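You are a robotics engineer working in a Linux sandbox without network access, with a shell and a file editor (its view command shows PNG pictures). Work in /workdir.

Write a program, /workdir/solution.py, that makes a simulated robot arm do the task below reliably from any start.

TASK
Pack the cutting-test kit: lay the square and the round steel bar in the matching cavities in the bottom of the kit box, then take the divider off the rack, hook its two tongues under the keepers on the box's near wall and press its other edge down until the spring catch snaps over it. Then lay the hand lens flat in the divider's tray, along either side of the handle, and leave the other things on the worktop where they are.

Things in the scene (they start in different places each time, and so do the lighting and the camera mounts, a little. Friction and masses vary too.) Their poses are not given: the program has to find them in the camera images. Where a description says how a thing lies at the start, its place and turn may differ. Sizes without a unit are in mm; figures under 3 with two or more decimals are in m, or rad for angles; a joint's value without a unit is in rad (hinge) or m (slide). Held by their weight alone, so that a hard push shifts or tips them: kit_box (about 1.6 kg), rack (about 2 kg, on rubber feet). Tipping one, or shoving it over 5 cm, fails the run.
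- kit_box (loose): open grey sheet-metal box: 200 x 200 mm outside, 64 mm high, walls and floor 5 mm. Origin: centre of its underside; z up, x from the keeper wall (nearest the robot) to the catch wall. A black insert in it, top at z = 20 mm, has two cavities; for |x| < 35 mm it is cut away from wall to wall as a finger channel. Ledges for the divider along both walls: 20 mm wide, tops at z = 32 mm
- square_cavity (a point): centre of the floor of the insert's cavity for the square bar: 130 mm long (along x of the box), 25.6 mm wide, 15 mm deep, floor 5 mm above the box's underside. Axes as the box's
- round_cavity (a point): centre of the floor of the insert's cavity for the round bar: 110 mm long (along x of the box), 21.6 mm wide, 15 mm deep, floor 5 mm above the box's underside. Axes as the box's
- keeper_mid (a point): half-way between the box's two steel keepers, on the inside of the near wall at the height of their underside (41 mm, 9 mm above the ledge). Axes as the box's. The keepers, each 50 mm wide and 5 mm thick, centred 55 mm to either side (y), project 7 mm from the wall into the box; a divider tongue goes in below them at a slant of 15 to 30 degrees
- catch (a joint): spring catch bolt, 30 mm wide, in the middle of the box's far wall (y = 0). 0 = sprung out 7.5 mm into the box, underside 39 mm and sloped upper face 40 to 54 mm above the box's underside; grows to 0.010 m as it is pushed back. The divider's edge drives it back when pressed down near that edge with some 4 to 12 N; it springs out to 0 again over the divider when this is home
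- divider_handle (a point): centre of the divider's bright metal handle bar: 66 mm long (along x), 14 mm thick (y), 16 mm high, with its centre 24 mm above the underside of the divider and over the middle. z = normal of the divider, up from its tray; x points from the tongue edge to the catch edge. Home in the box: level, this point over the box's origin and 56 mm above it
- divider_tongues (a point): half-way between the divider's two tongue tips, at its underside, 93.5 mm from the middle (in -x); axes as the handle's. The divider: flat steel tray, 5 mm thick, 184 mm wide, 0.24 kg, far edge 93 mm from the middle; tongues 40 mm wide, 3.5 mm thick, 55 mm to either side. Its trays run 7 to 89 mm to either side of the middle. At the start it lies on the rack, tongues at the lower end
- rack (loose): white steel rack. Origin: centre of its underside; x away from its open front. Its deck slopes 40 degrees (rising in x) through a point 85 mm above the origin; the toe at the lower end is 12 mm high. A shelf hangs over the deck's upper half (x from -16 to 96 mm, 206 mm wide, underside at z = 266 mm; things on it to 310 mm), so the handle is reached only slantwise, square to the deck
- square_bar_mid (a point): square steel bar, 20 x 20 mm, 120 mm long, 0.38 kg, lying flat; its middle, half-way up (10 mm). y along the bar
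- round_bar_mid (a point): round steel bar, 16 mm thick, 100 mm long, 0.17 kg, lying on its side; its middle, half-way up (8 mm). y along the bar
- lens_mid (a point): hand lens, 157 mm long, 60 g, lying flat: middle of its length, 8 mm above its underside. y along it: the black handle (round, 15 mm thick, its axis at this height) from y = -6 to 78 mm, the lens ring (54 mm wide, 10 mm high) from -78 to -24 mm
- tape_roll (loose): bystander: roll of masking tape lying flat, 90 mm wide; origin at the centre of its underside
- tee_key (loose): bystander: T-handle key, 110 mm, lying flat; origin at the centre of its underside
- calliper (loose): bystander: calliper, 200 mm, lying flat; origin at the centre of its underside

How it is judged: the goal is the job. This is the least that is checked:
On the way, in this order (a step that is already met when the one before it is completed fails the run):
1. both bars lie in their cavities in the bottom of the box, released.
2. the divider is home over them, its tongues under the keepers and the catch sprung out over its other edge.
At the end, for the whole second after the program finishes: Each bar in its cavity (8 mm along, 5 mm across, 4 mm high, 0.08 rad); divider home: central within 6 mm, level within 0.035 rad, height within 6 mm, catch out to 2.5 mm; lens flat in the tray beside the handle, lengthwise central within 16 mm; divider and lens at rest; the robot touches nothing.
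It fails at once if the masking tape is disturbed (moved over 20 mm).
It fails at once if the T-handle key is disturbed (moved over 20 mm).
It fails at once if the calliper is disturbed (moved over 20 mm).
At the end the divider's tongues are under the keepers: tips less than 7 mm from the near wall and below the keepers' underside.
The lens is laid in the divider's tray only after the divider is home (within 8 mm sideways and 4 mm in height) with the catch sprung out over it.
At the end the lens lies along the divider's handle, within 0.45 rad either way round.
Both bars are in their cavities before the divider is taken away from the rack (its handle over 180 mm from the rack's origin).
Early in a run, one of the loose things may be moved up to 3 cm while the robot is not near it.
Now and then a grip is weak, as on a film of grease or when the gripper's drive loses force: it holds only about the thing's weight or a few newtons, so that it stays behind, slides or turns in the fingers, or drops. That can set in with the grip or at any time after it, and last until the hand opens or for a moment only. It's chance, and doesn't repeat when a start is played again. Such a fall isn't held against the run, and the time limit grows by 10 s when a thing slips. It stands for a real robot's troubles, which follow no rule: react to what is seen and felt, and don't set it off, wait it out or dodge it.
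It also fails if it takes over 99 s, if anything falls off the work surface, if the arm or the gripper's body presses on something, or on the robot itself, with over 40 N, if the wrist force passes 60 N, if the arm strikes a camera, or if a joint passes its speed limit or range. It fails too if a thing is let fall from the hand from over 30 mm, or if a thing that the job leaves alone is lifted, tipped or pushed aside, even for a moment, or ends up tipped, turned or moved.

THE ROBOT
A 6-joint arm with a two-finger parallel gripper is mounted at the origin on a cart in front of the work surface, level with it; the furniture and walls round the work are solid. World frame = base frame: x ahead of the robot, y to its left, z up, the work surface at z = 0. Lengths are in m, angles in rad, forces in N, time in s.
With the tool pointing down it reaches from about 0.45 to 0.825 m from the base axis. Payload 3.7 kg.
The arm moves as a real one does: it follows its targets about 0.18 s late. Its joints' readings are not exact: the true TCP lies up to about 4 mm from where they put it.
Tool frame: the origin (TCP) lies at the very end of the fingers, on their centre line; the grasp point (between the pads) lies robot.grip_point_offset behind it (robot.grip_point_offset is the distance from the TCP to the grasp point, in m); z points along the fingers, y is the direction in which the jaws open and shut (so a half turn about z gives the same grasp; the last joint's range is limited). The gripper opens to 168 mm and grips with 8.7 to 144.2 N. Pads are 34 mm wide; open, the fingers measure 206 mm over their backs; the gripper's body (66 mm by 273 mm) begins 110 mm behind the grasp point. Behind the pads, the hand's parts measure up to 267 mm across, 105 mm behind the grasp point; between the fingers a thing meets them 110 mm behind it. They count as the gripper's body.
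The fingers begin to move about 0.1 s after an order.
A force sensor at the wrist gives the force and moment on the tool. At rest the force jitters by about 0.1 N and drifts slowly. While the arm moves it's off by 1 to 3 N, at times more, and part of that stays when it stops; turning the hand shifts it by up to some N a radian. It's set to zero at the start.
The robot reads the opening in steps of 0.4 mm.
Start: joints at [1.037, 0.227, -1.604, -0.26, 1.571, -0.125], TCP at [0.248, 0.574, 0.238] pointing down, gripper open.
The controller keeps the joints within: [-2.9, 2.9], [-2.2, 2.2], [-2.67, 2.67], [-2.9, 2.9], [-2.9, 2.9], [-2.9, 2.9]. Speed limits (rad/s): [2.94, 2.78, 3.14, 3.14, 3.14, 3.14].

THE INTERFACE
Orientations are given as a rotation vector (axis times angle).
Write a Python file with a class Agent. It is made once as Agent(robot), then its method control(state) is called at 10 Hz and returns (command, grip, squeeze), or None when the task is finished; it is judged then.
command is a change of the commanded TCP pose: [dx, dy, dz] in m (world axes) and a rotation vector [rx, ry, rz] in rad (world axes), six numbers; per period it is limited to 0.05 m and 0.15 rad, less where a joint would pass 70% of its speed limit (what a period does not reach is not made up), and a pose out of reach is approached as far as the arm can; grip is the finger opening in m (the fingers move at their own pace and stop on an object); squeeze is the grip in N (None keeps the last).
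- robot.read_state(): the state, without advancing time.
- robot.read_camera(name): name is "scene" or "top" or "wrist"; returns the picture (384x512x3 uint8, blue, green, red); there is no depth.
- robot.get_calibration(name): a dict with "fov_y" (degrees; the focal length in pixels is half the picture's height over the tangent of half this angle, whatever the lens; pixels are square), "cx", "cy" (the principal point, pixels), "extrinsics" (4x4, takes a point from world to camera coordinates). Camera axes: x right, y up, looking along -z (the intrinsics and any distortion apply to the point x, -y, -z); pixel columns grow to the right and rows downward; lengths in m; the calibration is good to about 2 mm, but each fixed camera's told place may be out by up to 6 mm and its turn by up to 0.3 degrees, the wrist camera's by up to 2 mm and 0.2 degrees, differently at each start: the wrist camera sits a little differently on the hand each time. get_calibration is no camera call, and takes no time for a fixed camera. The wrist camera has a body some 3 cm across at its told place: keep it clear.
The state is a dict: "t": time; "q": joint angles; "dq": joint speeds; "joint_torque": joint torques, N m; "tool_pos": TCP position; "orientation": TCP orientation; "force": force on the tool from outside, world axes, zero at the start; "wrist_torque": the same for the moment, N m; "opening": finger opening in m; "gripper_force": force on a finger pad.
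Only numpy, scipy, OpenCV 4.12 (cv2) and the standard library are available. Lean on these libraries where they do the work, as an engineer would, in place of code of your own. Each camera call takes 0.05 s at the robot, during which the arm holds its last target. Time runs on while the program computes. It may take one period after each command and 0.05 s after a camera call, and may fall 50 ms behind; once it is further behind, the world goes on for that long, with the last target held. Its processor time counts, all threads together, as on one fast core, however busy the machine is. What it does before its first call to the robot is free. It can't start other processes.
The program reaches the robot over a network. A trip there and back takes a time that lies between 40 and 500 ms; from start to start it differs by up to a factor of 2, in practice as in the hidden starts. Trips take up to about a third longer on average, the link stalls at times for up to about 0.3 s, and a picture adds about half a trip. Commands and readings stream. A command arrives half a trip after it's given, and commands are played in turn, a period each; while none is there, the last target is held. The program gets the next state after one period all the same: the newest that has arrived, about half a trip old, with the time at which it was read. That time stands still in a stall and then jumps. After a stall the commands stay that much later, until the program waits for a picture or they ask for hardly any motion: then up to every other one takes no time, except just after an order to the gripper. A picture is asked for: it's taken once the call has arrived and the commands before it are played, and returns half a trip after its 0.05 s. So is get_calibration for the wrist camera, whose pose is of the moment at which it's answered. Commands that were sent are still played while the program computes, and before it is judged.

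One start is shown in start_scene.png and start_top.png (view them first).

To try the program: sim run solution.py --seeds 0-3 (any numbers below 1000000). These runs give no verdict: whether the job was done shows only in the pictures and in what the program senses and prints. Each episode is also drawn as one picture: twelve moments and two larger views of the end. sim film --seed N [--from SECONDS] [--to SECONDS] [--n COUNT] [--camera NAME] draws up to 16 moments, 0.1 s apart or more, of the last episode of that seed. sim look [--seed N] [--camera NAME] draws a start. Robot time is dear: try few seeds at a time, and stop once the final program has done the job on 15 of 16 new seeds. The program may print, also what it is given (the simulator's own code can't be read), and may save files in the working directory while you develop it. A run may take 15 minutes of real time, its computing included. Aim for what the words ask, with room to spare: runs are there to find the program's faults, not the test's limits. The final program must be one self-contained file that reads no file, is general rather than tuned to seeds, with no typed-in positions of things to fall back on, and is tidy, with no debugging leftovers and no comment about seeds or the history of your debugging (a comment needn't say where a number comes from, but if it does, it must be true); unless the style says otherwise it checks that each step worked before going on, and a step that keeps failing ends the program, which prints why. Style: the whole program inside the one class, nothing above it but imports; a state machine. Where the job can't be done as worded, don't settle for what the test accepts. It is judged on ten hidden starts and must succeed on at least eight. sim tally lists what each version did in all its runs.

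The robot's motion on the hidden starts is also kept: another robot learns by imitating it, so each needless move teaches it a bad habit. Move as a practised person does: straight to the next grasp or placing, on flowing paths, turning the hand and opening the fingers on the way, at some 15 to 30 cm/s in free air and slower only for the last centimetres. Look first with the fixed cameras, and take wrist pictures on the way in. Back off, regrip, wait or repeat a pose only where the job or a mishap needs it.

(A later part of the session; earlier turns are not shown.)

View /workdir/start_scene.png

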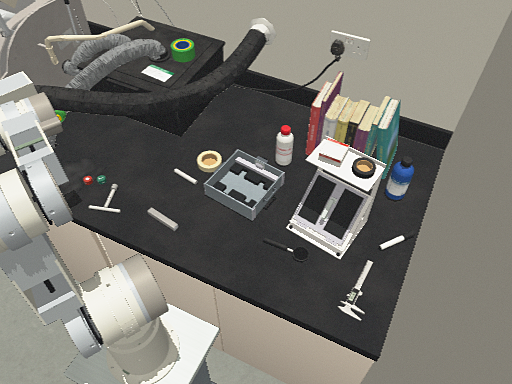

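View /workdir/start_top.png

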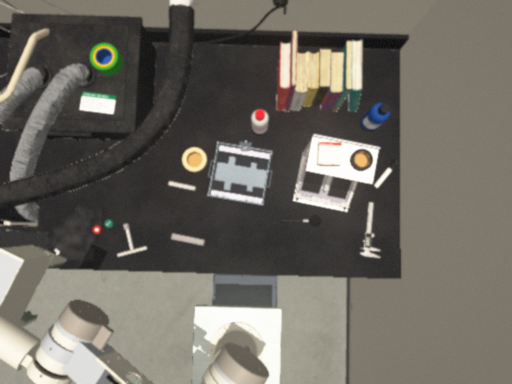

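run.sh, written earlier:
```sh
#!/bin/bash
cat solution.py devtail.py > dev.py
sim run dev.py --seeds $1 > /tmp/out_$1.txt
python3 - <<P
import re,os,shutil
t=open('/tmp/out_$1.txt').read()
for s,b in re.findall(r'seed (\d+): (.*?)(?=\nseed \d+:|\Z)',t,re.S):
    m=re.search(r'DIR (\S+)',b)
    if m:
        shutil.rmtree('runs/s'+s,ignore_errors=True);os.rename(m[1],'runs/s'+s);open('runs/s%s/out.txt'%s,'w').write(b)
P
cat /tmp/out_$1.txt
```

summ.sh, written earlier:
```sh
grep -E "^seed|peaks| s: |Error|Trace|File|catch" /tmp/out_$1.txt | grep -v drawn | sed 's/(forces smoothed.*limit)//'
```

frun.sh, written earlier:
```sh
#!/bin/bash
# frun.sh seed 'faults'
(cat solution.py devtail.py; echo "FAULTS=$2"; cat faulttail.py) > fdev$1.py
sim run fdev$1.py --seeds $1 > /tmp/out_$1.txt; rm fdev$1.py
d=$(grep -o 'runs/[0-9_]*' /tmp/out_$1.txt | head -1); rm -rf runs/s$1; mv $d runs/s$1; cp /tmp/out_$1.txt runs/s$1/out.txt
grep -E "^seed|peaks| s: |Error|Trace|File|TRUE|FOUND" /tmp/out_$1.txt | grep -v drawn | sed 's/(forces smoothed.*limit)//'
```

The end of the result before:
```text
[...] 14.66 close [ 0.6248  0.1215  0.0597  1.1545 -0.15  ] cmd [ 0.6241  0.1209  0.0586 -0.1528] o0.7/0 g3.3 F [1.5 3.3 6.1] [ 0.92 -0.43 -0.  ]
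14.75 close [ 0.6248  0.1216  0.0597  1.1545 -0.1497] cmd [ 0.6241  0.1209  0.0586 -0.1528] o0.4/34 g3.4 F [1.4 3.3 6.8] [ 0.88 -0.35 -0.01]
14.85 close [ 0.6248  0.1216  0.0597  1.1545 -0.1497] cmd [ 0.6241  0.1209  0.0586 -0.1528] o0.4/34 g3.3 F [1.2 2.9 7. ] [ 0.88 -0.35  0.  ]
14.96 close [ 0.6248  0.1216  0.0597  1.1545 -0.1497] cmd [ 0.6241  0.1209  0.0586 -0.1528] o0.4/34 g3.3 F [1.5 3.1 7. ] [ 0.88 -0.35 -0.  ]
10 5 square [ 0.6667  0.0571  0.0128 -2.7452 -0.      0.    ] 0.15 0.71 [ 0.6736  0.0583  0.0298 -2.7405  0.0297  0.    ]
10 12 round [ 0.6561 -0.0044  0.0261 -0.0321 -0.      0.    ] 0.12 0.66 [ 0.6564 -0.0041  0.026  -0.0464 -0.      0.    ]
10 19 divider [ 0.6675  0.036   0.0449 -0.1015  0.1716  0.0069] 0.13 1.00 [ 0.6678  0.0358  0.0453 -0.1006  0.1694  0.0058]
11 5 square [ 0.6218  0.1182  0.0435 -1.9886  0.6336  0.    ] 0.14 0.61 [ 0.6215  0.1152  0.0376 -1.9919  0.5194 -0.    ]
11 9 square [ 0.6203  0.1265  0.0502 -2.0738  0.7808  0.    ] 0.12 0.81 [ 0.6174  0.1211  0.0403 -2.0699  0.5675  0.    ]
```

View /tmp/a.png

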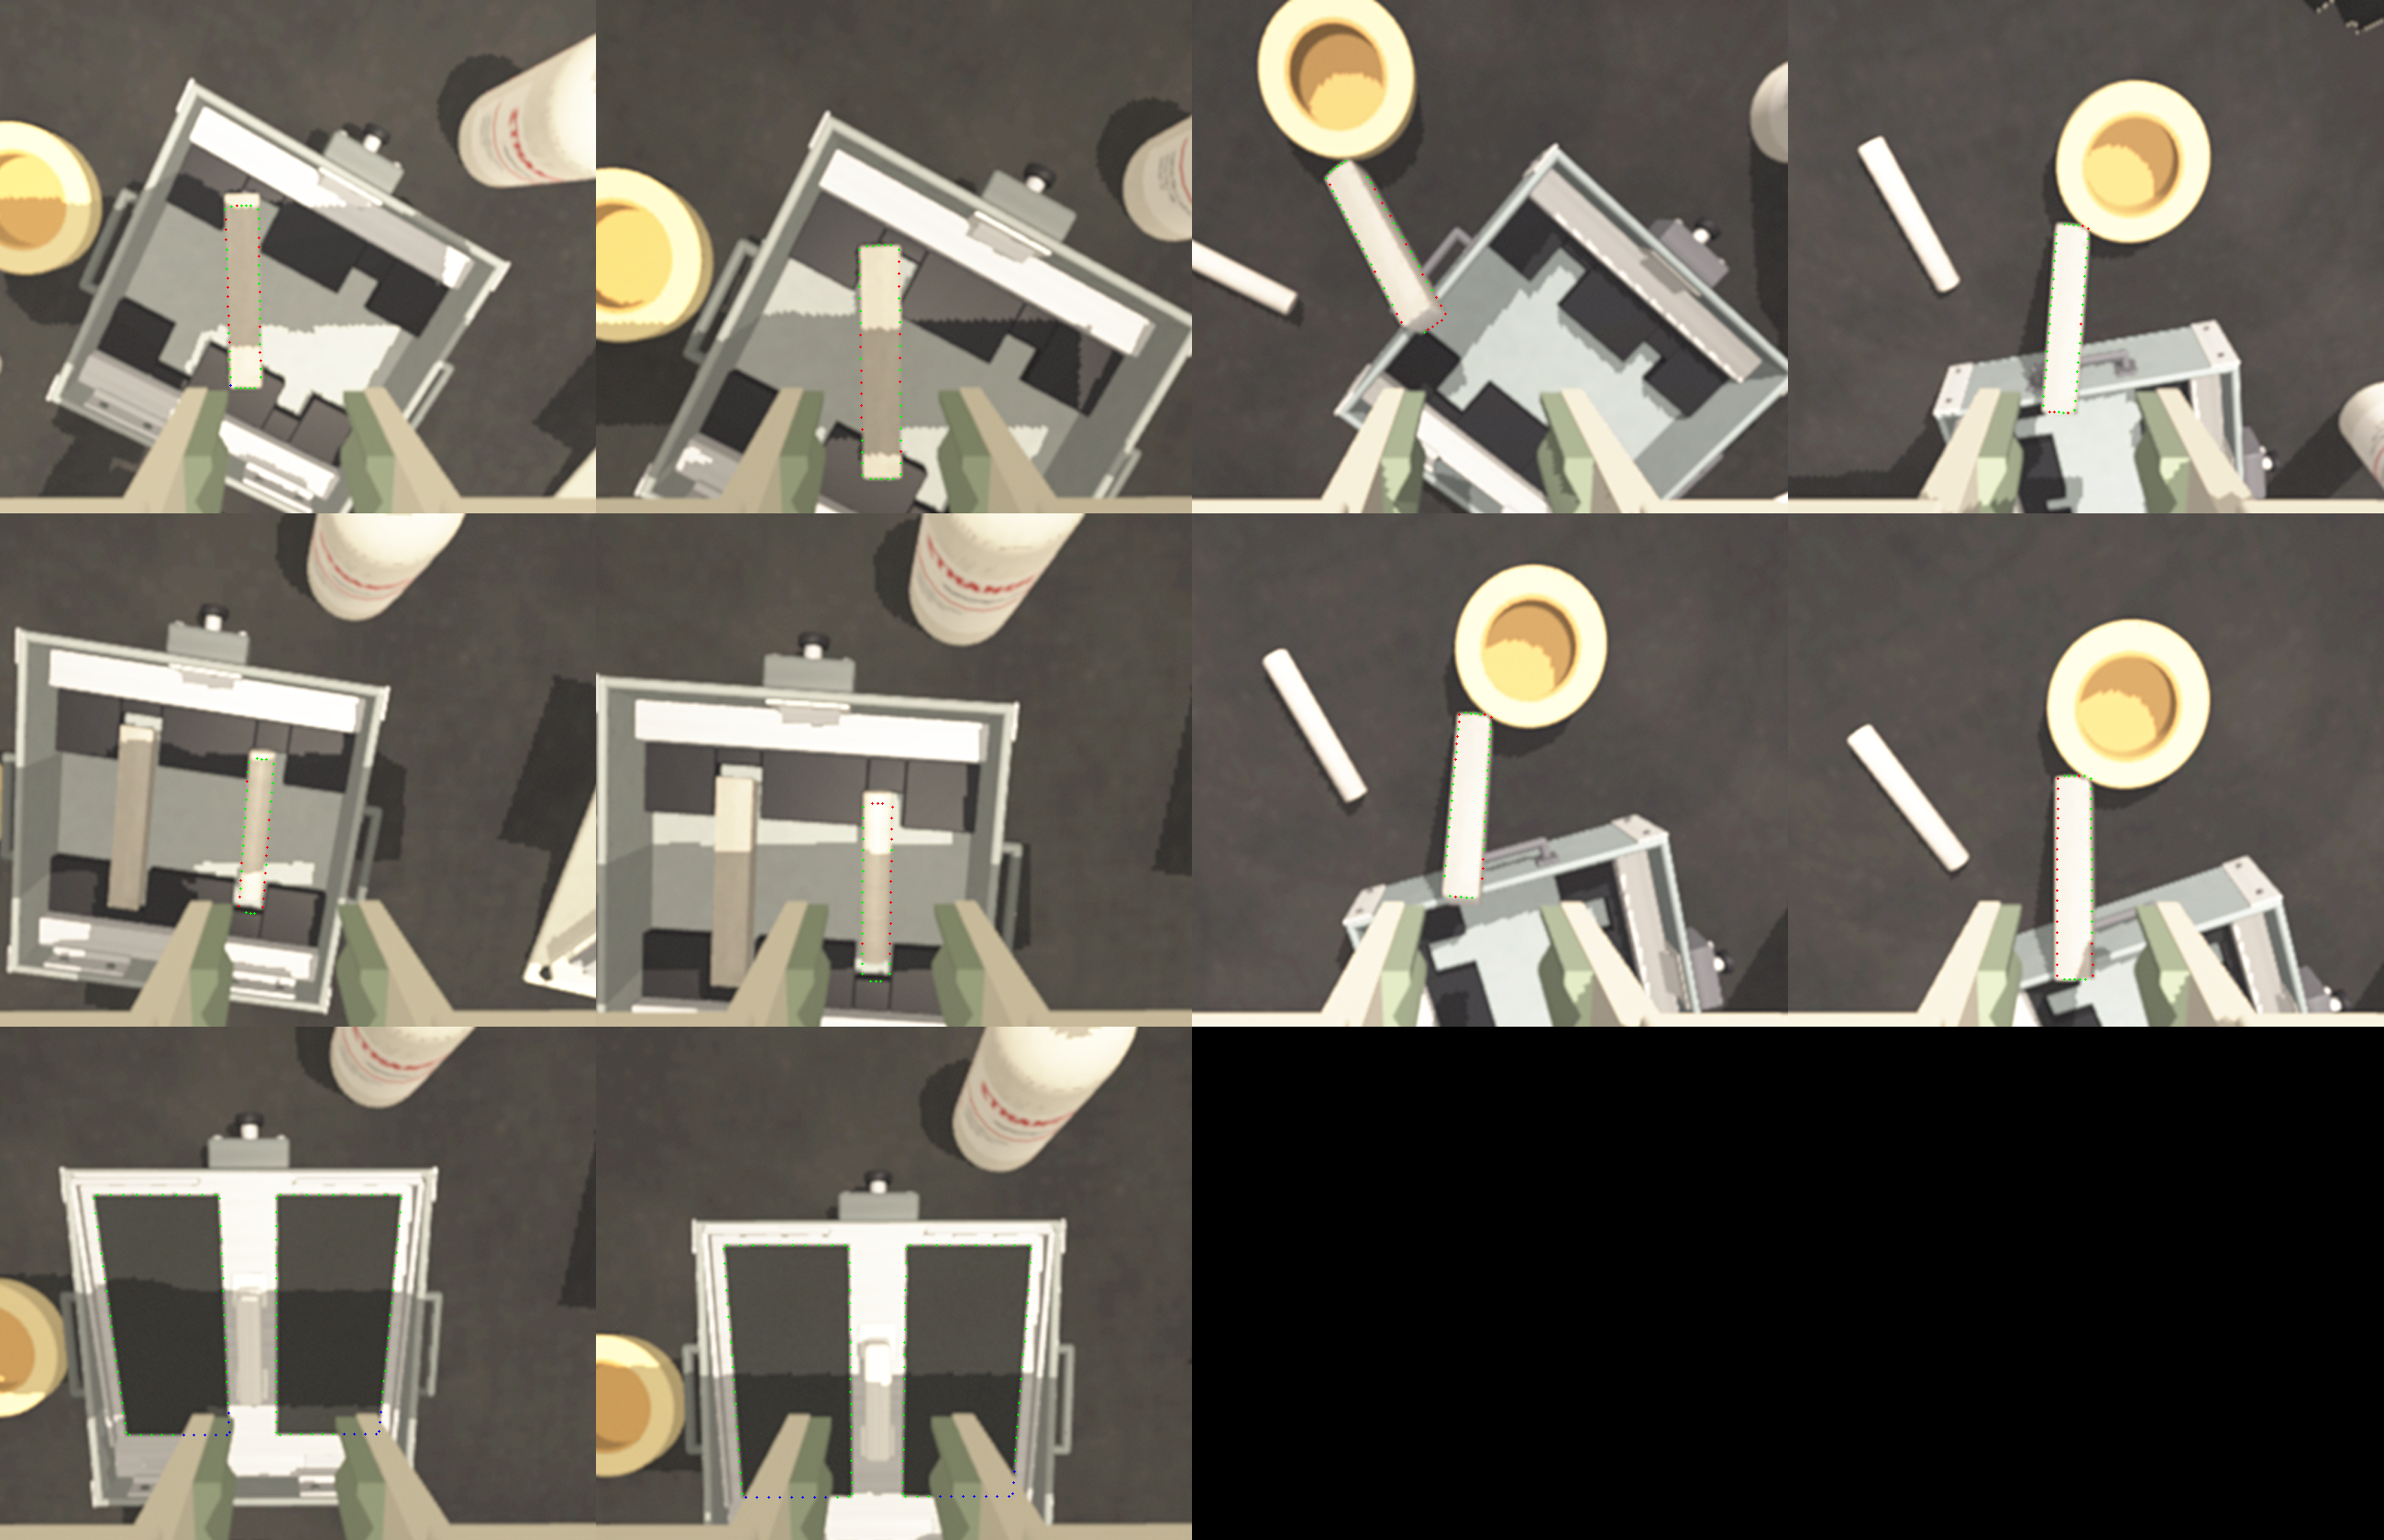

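```bash
cd /workdir && cat -n solution.py | sed -n 1,420p
```

```bash
cd /workdir && cat -n solution.py | sed -n 421,900p
```

```bash
cd /workdir && cat run.sh summ.sh frun.sh devtail.py faulttail.py ends.py ed.py; sim tally
```

```text
     1	from itertools import product
     2	from types import SimpleNamespace
     3	
     4	import cv2
     5	import numpy as np
     6	from scipy.interpolate import CubicSpline
     7	from scipy.optimize import least_squares
     8	from scipy.spatial.transform import Rotation
     9	
    10	
    11	class Agent:
    12	    """Packs the cutting-test kit: both bars, then the divider, then the lens.
    13	
    14	    A state machine. Each state_* method is a generator that yields one command per period and
    15	    returns the name of the next state. Things are found by fitting edge models to the pictures:
    16	    roughly with the fixed cameras, exactly with the wrist camera on the way in.
    17	
    18	    Frames are 4x4 matrices in the robot's base frame, in m. The hand's frame sits at the TCP with
    19	    z up along the fingers, y across the jaws and x towards the wrist camera. Bars and lens have
    20	    their origin in the middle and x along them (for the lens, towards the ring).
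    21	    """
    22	
    23	    class Mishap(Exception):
    24	        """A step went wrong. Arguments: the reason, and the state that deals with it."""
    25	
    26	    PERIOD = 0.1
    27	    TRAVEL_SPEED = 0.26
    28	    ACCELERATION = 0.6
    29	    TURN_LENGTH = 0.2
    30	    JOINT_SPEEDS = np.array([2.94, 2.78, 3.14, 3.14, 3.14, 3.14])
    31	    JOINT_RANGES = np.array([2.9, 2.2, 2.67, 2.9, 2.9, 2.9])
    32	    FLIP = np.diag([1.0, -1.0, -1.0, 1.0])
    33	    PAD_HALF = 0.017
    34	    FINGER = 0.019
    35	    TIP_GAP = 0.003
    36	    HOVER = 0.07
    37	    ROOM = 0.022
    38	    MAX_MISHAPS = 5
    39	
    40	    # width: across the grip; rest: height of the origin over what it lies on; grip_x: where it is held;
    41	    # half: half sizes of its bounding box; side: its place across the box
    42	    THINGS = dict(
    43	        square=SimpleNamespace(width=0.02, rest=0.01, grip_x=0, squeeze=20, half=(0.06, 0.01, 0.01), side=0.042),
    44	        round=SimpleNamespace(width=0.016, rest=0.008, grip_x=0, squeeze=18, half=(0.05, 0.008, 0.008), side=-0.042),
    45	        divider=SimpleNamespace(width=0.014, rest=0, grip_x=0, squeeze=65, half=(0.094, 0.092, 0.006), side=0),
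    46	        lens=SimpleNamespace(width=0.015, rest=0.008, grip_x=-0.011, squeeze=14, half=(0.079, 0.027, 0.008), side=0.048))
    47	    BARS = ("square", "round")
    48	    BOX_FLOOR, INSERT, LEDGE, TRAY, RIM = 0.005, 0.02, 0.032, 0.0375, 0.064
    49	    TONGUE = 0.0935
    50	    SLANT = np.radians(18)
    51	
    52	    # Centre line of the extraction hose, a fixture of the room that hangs at the gripper body's height.
    53	    HOSE = np.array([(0.525, 0.72, 0.26), (0.555, 0.6, 0.26), (0.595, 0.5, 0.26), (0.645, 0.4, 0.26),
    54	                     (0.72, 0.3, 0.265), (0.785, 0.25, 0.265), (0.9, 0.21, 0.265)])
    55	    HOSE_RADIUS = 0.036
    56	
    57	    def __init__(self, robot):
    58	        cv2.setNumThreads(1)
    59	        self.robot = robot
    60	        self.on_rack = self.pose(z=0.085, tilt=np.radians(40)) @ self.pose(x=-0.004)
    61	        self.build_models()
    62	        self.build_obstacles()
    63	        self.state, self.steps = "survey", None
    64	        self.jobs, self.mishaps = [], {}
    65	        self.cameras = self.mount = None
    66	        self.now = None                 # newest reading
    67	        self.target = None              # commanded hand pose: x, y, z, yaw, tilt, roll
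    68	        self.trail = np.zeros(6)        # how far the arm is behind it
    69	        self.grip, self.squeeze = 0.168, 20
    70	        self.leave = []                 # hand frames that lead out of the present place
    71	        self.frames = {}                # best knowledge of where things are
    72	        self.top_frames = {}            # where the top camera last saw them
    73	        self.top_errors = {}
    74	        self.spare = {}                 # for each thing, a free place on the worktop
    75	        self.floors = []                # measures of the worktop's height in the arm's readings
    76	        self.grasp = self.width = None  # hand frame chosen for the grasp, and the thing's width in it
    77	        self.held = None                # frame of the held thing in the hand's frame
    78	        self.aside = False              # it is to be put down and taken afresh
    79	        self.askew_view = None          # the picture in which a fallen thing was found lying askew
    80	        self.box_in_doubt = False
    81	
    82	    @property
    83	    def job(self):
    84	        return self.jobs[0] if self.jobs else "kit"
    85	
    86	    @property
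    87	    def floor(self):
    88	        return np.mean(self.floors) if self.floors else -0.001
    89	
    90	    def control(self, state):
    91	        self.now = state
    92	        if self.target is None:
    93	            self.target = self.coords(self.hand(state))
    94	        while self.state != "done":
    95	            try:
    96	                self.steps = self.steps or getattr(self, "state_" + self.state)()
    97	                return self.command(next(self.steps)), self.grip, self.squeeze
    98	            except StopIteration as end:
    99	                self.state, self.steps = end.value, None
   100	            except self.Mishap as mishap:
   101	                self.state, self.steps = self.after_mishap(*mishap.args), None
   102	        return None
   103	
   104	    def after_mishap(self, reason, state):
   105	        self.mishaps[self.job] = self.mishaps.get(self.job, 0) + 1
   106	        if state == "done" or self.mishaps[self.job] > self.MAX_MISHAPS:
   107	            print(f"{self.now['t']:.1f} s: giving up on the {self.job}: {reason}")
   108	            return "done"
   109	        print(f"{self.now['t']:.1f} s: {self.job}: {reason}")
   110	        return state
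   111	
   112	    # ------------------------------------------------------------------ states
   113	
   114	    def state_survey(self):
   115	        """Find everything with the fixed cameras, and the wrist camera's true seat on the hand."""
   116	        self.cameras = {name: self.robot.get_calibration(name) for name in ("top", "scene", "wrist")}
   117	        self.mount = np.linalg.inv(self.cameras["wrist"]["extrinsics"] @ self.hand(self.now))
   118	        views = [self.look("top"), self.look("scene")]
   119	        self.calibrate_mount(self.look("wrist"))
   120	        for name in ("box", "rack", "square", "round", "lens"):
   121	            frame = self.find_anywhere(name, views)
   122	            if frame is None:
   123	                yield self.target
   124	                raise self.Mishap(f"cannot see the {name}", "survey")
   125	            self.frames[name] = self.top_frames[name] = frame
   126	        self.frames["divider"] = self.frames["rack"] @ self.on_rack
   127	        bars = sorted(self.BARS, key=lambda name: np.linalg.norm(self.frames[name][:2, 3]))
   128	        self.jobs = bars + ["divider", "lens"]
   129	        near, far = (self.frames[name] for name in bars)
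   130	        self.spare[bars[1]] = self.pose(*0.6 * (near - far)[:2, 3]) @ far
   131	        return "approach"
   132	
   133	    def state_approach(self):
   134	        """Bring the open hand over the next thing."""
   135	        self.plan_grasp()
   136	        yield from self.travel(self.grasp @ self.pose(z=self.HOVER), self.width + 0.03)
   137	        return "aim"
   138	
   139	    def state_aim(self):
   140	        """Measure the thing from close by and settle the grasp."""
   141	        yield self.target
   142	        self.relocate(self.job, self.look("wrist"))
   143	        self.plan_grasp()
   144	        if np.abs(self.coords(self.grasp) - self.target)[3:].max() > 0.6:
   145	            raise self.Mishap("it lies differently than was thought", "approach")
   146	        self.grip = self.width + 0.01
   147	        yield from self.follow([self.grasp @ self.pose(z=0.045), self.grasp], 0.15, landing=0.03)
   148	        return "close"
   149	
   150	    def state_close(self):
   151	        """Close the fingers, meanwhile looking whether anything has been moved."""
   152	        yield self.target
   153	        self.grip, self.squeeze = 0.0, self.THINGS[self.job].squeeze
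   154	        yield self.target
   155	        if self.job != "lens":
   156	            self.update_from_top()
   157	        yield from self.wait_for_fingers()
   158	        if not -0.004 < self.now["opening"] - self.width < (0.0095 if self.job == "square" else 0.004):
   159	            self.askew_view = None
   160	            yield from self.release(0.014)
   161	            self.leave = [self.lifted(self.grasp)]
   162	            raise self.Mishap("the fingers did not close on it", "search")
   163	        if self.now["gripper_force"] < 0.5 * self.squeeze:
   164	            yield from self.release(0.006)
   165	            raise self.Mishap("the grip is weak", "close")
   166	        self.held = np.linalg.inv(self.grasp) @ self.frames[self.job]
   167	        self.askew_view = None
   168	        if self.job == "divider" and self.is_hooked(self.frames["divider"]):
   169	            return "press"
   170	        self.leave = [self.lifted(self.grasp)]
   171	        return "carry"
   172	
   173	    def state_carry(self):
   174	        """Take the thing to just above its place."""
   175	        if self.job == "divider" and self.box_in_doubt:
   176	            yield from self.travel(self.frames["box"] @ self.pose(-0.11, 0, 0.11) @ np.linalg.inv(self.held))
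   177	            yield self.target
   178	            self.box_in_doubt = False
   179	            self.relocate("box", self.look("wrist"))
   180	        yield from self.travel(self.plan_placing(self.held, self.aside)[1][0])
   181	        return "put_aside" if self.aside else "hook" if self.job == "divider" else "lay"
   182	
   183	    def state_lay(self):
   184	        """Lower a bar into its cavity or the lens into the tray, let go and check."""
   185	        yield self.target
   186	        view = self.look("wrist")
   187	        self.check_held(view)
   188	        self.relocate("divider" if self.job == "lens" else "box", view)
   189	        hover, *way = self.plan_placing(self.held)[1]
   190	        yield from self.follow([self.pose(z=-0.012) @ hover, *way], 0.14, landing=0.03, limit=10, settle=0.011)
   191	        yield from self.release(0.008)
   192	        self.leave = [way[0], self.pose(z=0.005) @ hover]
   193	        self.check_laid(self.look("wrist"))
   194	        return "next"
   195	
   196	    def state_hook(self):
   197	        """Put the divider's tongues down on the near ledge and slide them under the keepers."""
   198	        yield self.target
   199	        self.check_held(self.look("wrist"))
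   200	        way = [self.hooked(-0.082, 0.038, self.SLANT), self.hooked(-0.083, 0.0014, self.SLANT),
   201	               self.hooked(-0.093, 0.0014, self.SLANT - 0.02)]
   202	        yield from self.follow([frame @ np.linalg.inv(self.held) for frame in way], 0.1, landing=0.03, slow=0.02,
   203	                               blend=0.006, limit=15)
   204	        view = self.look("wrist")
   205	        self.check_held(view)
   206	        if not self.is_hooked(view.hand @ self.held):
   207	            self.leave = [self.pose(z=0.05) @ self.pose(*self.target)]
   208	            raise self.Mishap("its tongues are not under the keepers", "carry")
   209	        return "press"
   210	
   211	    def state_press(self):
   212	        """Swing the far edge down past the catch; the tongues' play under the keepers takes up any excess."""
   213	        way = [self.hooked(-0.0942, 0.001, 0.17), self.hooked(-0.0942, 0.001, 0.06), self.hooked(-0.0942, 0.004, -0.028)]
   214	        slant = self.coords(self.pose(*self.target) @ self.held)[4]
   215	        way = [frame @ np.linalg.inv(self.held) for frame in way if self.coords(frame)[4] < slant]
   216	        yield from self.follow(way, 0.07, landing=0.015, slow=0.012, limit=35, settle=np.inf)
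   217	        yield self.target
   218	        yield from self.release(0.016)
   219	        self.leave = [self.pose(*self.target) @ self.pose(z=0.05)]
   220	        view = self.look("wrist")
   221	        self.frames["box"] = self.fit([view], self.models["rim"], self.frames["box"], (0.003, 0.003, 0.001, 0, 0, 0.02))[1]
   222	        home = self.place_of("divider")
   223	        guesses = [home] + [self.hooked(-0.094, 0, slant) for slant in (0.06, 0.12)]
   224	        quality, self.frames["divider"] = max((self.fit([view], self.models["divider"], guess, (0.005, 0.005, 0.005, 0.02, 0.05, 0.02))
   225	                                               for guess in guesses), key=lambda fit: fit[0])
   226	        if quality < 0.7 or not self.is_hooked(self.frames["divider"]):
   227	            raise self.Mishap("it is not seated in the box", "search")
   228	        if not self.is_packed("divider", self.frames["divider"], view):
   229	            raise self.Mishap("the catch has not snapped over it", "regrip")
   230	        return "next"
   231	
   232	    def state_regrip(self):
   233	        """Take the divider's handle afresh, the fingers being still round it."""
   234	        self.plan_grasp()
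   235	        yield from self.follow([self.grasp], 0.05)
   236	        return "close"
   237	
   238	    def state_put_aside(self):
   239	        """Put the thing down, held so lightly that it settles flat, to take it afresh."""
   240	        hover, *way = self.plan_placing(self.held, True)[1]
   241	        self.squeeze = 12
   242	        yield from self.follow(way, 0.08, landing=0.03, limit=25, settle=0.025)
   243	        self.frames[self.job] = way[-1] @ self.held
   244	        yield from self.release(0.012)
   245	        self.aside, self.leave = False, [way[0]]
   246	        return "approach"
   247	
   248	    def state_search(self):
   249	        """Look for a thing that has fallen or is not where it should be."""
   250	        name = self.job
   251	        self.held, self.aside, self.askew_view = None, False, None
   252	        self.leave = self.leave or [self.pose(z=max(0.09 - self.target[2], 0.01)) @ self.pose(*self.target)]
   253	        for height in (0.12, 0.2):
   254	            yield from self.travel(self.plan_lookout(self.frames[name], height), self.THINGS[name].width + 0.03)
   255	            yield from self.pause(2)
   256	            view = self.look("wrist")
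   257	            frame = self.find_fallen(view, height)
   258	            if frame is not None:
   259	                self.frames[name] = frame
   260	                return "next" if self.is_packed(name, frame, view) else "approach"
   261	        frame = None if name == "divider" else self.find_anywhere(name, [self.look("top"), self.look("scene")])
   262	        if frame is None:
   263	            raise self.Mishap("cannot find it", "search")
   264	        self.frames[name] = frame
   265	        return "approach"
   266	
   267	    def state_next(self):
   268	        """Go on to the next thing, or draw the hand back at the end."""
   269	        self.jobs.pop(0)
   270	        self.askew_view = None
   271	        if self.jobs:
   272	            return "approach"
   273	        yield from self.follow(self.leave, 0.18)
   274	        yield from self.pause(2)
   275	        print(f"{self.now['t']:.1f} s: the kit is packed")
   276	        return "done"
   277	
   278	    # ------------------------------------------------------------------ finding and checking
   279	
   280	    def relocate(self, name, view):
   281	        """Measure a thing's frame in a wrist picture, allowing for its having been moved a little."""
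   282	        model, guess = self.models[name], self.frames[name].copy()
   283	        if self.askew_view and name == self.job:
   284	            quality, frame = self.fit_askew([self.askew_view, view], guess)
   285	        else:
   286	            if name == "divider":
   287	                spread = (0.01, 0.01, 0.01, 0.02, 0.02, 0.1)
   288	            else:
   289	                guess[2, 3] = self.floor + (0 if name == "box" else self.THINGS[name].rest)
   290	                height = 0.003 if name == "box" else 0.0006 if self.floors else 0.0012
   291	                spread = (0.01, 0.01, height, 0, 0, 0.1)
   292	            turn = 0.2 if name in ("box", "divider") else 0.45
   293	            matches = self.search(view, model, guess, (0.05, 0.05), np.arange(-turn, turn + 0.01, 0.05), 0.0025, 2)
   294	            fits = [(self.fit([view], model, frame, spread), score) for score, frame in matches]
   295	            quality, frame = max(fits, key=lambda fit: fit[0][0] + fit[1])[0]
   296	        if quality < model.enough:
   297	            if name == self.job:
   298	                raise self.Mishap("it is not where it was expected", "search")
   299	            raise self.Mishap(f"cannot make out the {name}", "carry")
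   300	        self.frames[name] = frame
   301	        if self.askew_view:
   302	            return
   303	        if name == self.job != "divider":
   304	            self.spare.setdefault(name, frame)
   305	        if name == "box" or name in self.BARS:
   306	            self.floors.append(self.floor + frame[2, 3] - guess[2, 3])
   307	            self.top_errors.setdefault(name, frame[:2, 3] - self.top_frames[name][:2, 3])
   308	            self.correct_rack()
   309	        elif name == self.job == "divider" and self.top_frames.pop("rack", None) is not None:
   310	            x, y, _, yaw, *_ = self.coords(frame @ np.linalg.inv(self.on_rack))
   311	            self.frames["rack"] = self.fit([view], self.models["shelf"], self.pose(x, y, self.floor, yaw),
   312	                                           (0.003, 0.003, 0.001, 0, 0, 0.01), (12, 6, 3))[1]
   313	
   314	    def correct_rack(self):
   315	        """Until the wrist camera has seen the rack, shift it by the top camera's error at other things."""
   316	        if "rack" in self.top_frames:
   317	            errors = [e for e in self.top_errors.values() if np.linalg.norm(e) < 0.016] or [np.zeros(2)]
   318	            self.frames["rack"] = self.pose(*np.median(errors, axis=0), self.floor) @ self.top_frames["rack"]
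   319	            self.frames["divider"] = self.frames["rack"] @ self.on_rack
   320	
   321	    def update_from_top(self):
   322	        """Notice if the box or the rack has been moved."""
   323	        view = self.look("top")
   324	        for name in {"box", "rack"} & set(self.top_frames):
   325	            model, old = self.models[name], self.top_frames[name]
   326	            match = self.search(view, model, old, (0.04, 0.04), np.arange(-0.2, 0.21, 0.05), 0.004)[0][1]
   327	            quality, frame = self.fit([view], model, match, (0.01, 0.01, 0, 0, 0, 0.1), (3, 2))
   328	            if quality > 0.6 and np.linalg.norm(frame[:2, 3] - old[:2, 3]) > 0.004:
   329	                self.top_frames[name] = frame
   330	                if self.job == "divider":
   331	                    self.box_in_doubt = True
   332	                elif name == "box":
   333	                    self.frames[name] = frame @ np.linalg.inv(old) @ self.frames[name]
   334	        self.correct_rack()
   335	
   336	    def check_held(self, view):
   337	        """Measure how the thing sits in the fingers: a weak grip lets it slide and turn between the pads."""
   338	        name, model = self.job, self.models[self.job]
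   339	        view = self.with_mask(view, view.hand_clear)
   340	        if name in self.BARS:
   341	            # Only a slide along the bar shows in the picture; the cavity's floor levels a bar that has turned.
   342	            quality, frame = self.fit([view], self.unsigned(model), view.hand @ self.held, (0.002, 0.001, 0.0005, 0, 0.01, 0.005), (4, 2, 2))
   343	            guesses = [self.pose(x) @ self.held for x in (-0.016, -0.008, 0.008, 0.016)] if quality < 0.6 else []
   344	            spread = (0.004, 0.001, 0.002, 0, 0.01, 0.005)
   345	        else:
   346	            quality, frame = self.fit([view], model, view.hand @ self.held, (0.002, 0.001, 0.002, 0.005, 0.003, 0.005), (4, 2, 2))
   347	            pivot = self.pose(z=0.008)
   348	            guesses = [pivot @ self.pose(z=-drop, tilt=turn) @ np.linalg.solve(pivot, self.held)
   349	                       for drop, turn in product((0, 0.006), (0, 0.15, -0.15, 0.35, -0.35, 0.6, -0.6))
   350	                       if quality < (0.93 if name == "divider" else 0.65)]
   351	            spread = (0.006, 0.001, 0.003, 0.005, 0.08, 0.005)
   352	        better, moved = max((self.fit([view], model, view.hand @ guess, spread, (8, 4, 2, 2)) for guess in guesses),
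   353	                            key=lambda fit: fit[0], default=(0, None))
   354	        if better > max(quality + (0.04 if name == "divider" else 0.15), 0.5):
   355	            quality, self.held = better, np.linalg.solve(view.hand, moved)
   356	        elif name == "divider" and quality > 0.5:
   357	            self.held = np.linalg.solve(view.hand, frame)
   358	        if quality < 0.35 or self.now["opening"] > self.width + 0.003 or self.plan_placing(self.held)[0] > 10:
   359	            self.aside, self.leave = True, [self.pose(z=0.04) @ self.pose(*self.target)]
   360	            raise self.Mishap("it has turned in the fingers", "carry")
   361	
   362	    def check_laid(self, view):
   363	        """With the fingers just open, see that the thing lies in its place."""
   364	        name = self.job
   365	        if name in self.BARS:
   366	            box_view = self.with_mask(view, view.clear)
   367	            self.hide_bar(box_view, name)
   368	            self.frames["box"] = self.fit([box_view], self.models["box"], self.frames["box"], (0.002, 0.002, 0.001, 0, 0, 0.01), (3, 2, 2))[1]
   369	        model = self.models[name] if name == "lens" else self.unsigned(self.models[name])
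   370	        place = self.frames[name] = self.place_of(name, self.frames[name])
   371	        spread = (0.005, 0.004, 0.001, 0, 0.02, 0.05) if name == "lens" else (0.003, 0.002, 0.0005, 0, 0, 0.01)
   372	        quality, frame = self.fit([view], model, place, spread, (7, 4, 2, 2))
   373	        if quality < 0.45 or not self.is_packed(name, frame, view):
   374	            raise self.Mishap("it does not seem to lie in its place", "search")
   375	
   376	    def is_hooked(self, divider):
   377	        x, y, z, yaw, slant, _ = self.coords(np.linalg.inv(self.frames["box"]) @ divider @ self.pose(x=-self.TONGUE))
   378	        return -0.099 < x < -0.09 and abs(y) < 0.006 and abs(z - self.LEDGE) < 0.007 and abs(yaw) < 0.06 and slant < 0.45
   379	
   380	    def is_packed(self, name, frame, view):
   381	        x, y, z, yaw, tilt, roll = self.coords(np.linalg.solve(self.place_of(name, frame), frame))
   382	        if name in self.BARS:
   383	            return abs(x) < 0.007 and abs(y) < 0.0045 and abs(z) < 0.004 and abs(yaw) < 0.07 and abs(tilt) < 0.06
   384	        if name == "lens":
   385	            y = abs(y + self.THINGS[name].side * np.sign(frame[:3, 0] @ self.frames["box"][:3, 0])) - self.THINGS[name].side
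   386	            return abs(x) < 0.011 and abs(y) < 0.014 and abs(z) < 0.006 and abs(yaw) < 0.25 and abs(tilt) < 0.1
   387	        return self.is_hooked(frame) and abs(z) < 0.004 and abs(tilt) < 0.03 and abs(roll) < 0.03 and self.catch_travel(view) < 0.0025
   388	
   389	    def catch_travel(self, view):
   390	        """How far the catch is pushed back, from where its bright stem ends behind the box."""
   391	        x, y = np.meshgrid(np.arange(0.12, 0.139, 0.0005), (-0.002, 0, 0.002))
   392	        pixels = self.project(view, self.frames["box"], np.stack([x, y, np.full_like(x, 0.05)], -1))
   393	        grey = cv2.remap(view.grey, np.float32(pixels), None, cv2.INTER_LINEAR).mean(0)
   394	        return x[0, np.argmin(np.gradient(np.log(grey + 20)))] - 0.125
   395	
   396	    def find_fallen(self, view, reach):
   397	        """The frame of the present thing in a wrist picture, however it lies; None if it is not in sight."""
   398	        name, box = self.job, self.frames["box"]
   399	        quality, frame = self.fit([view], self.models["rim"], box, (0.004, 0.004, 0.0005, 0, 0, 0.03), (9, 4, 2))
   400	        if quality > 0.7:
   401	            box = self.frames["box"] = frame
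   402	        self.box_in_doubt = name == "divider" and quality <= 0.7
   403	        x, y, _, yaw, *_ = self.coords(self.frames[name])
   404	        if name == "divider":
   405	            model, yaws = self.models[name], np.arange(-0.7, 0.71, 0.1)
   406	            slopes = [(0, 0, 0), (0.045, 0, 0), (0.06, 0.25, 0), (0.05, -0.25, 0), (0.045, 0, 0.35), (0.045, 0, -0.35),
   407	                      (0.08, 0.65, 0), (0.06, 0.35, 0.35), (0.06, 0.35, -0.35)]
   408	        else:
   409	            model = self.models[name] if name == "lens" else self.unsigned(self.models[name])
   410	            yaws = np.arange(-np.pi, np.pi if name == "lens" else 0, 0.1)
   411	            slopes = [(z, 0, 0) for z in (0.008, 0.028, 0.048, 0.07)]
   412	            self.ignore_edges(view, self.models["rim" if name == "lens" else "box"], box)
   413	        matches = [match for z, tilt, roll in slopes
   414	                   for match in self.search(view, model, self.pose(x, y, self.floor + z, yaw, tilt, roll), (reach, reach), yaws, 0.003, 2)]
   415	        fits = [self.fit_askew([view], frame) for _, frame in sorted(matches, key=lambda match: -match[0])[:7]]
   416	        if name in self.BARS:
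   417	            spread = (0.003, 0.002, 0.0005, 0, 0, 0.01)
   418	            quality, frame = self.fit([self.with_mask(view, view.clear)], model, self.place_of(name), spread, (4, 2, 2), 0.8)
   419	            fits.append((quality - 0.05, frame))
   420	        quality, frame = max(fits, key=lambda fit: fit[0])
```

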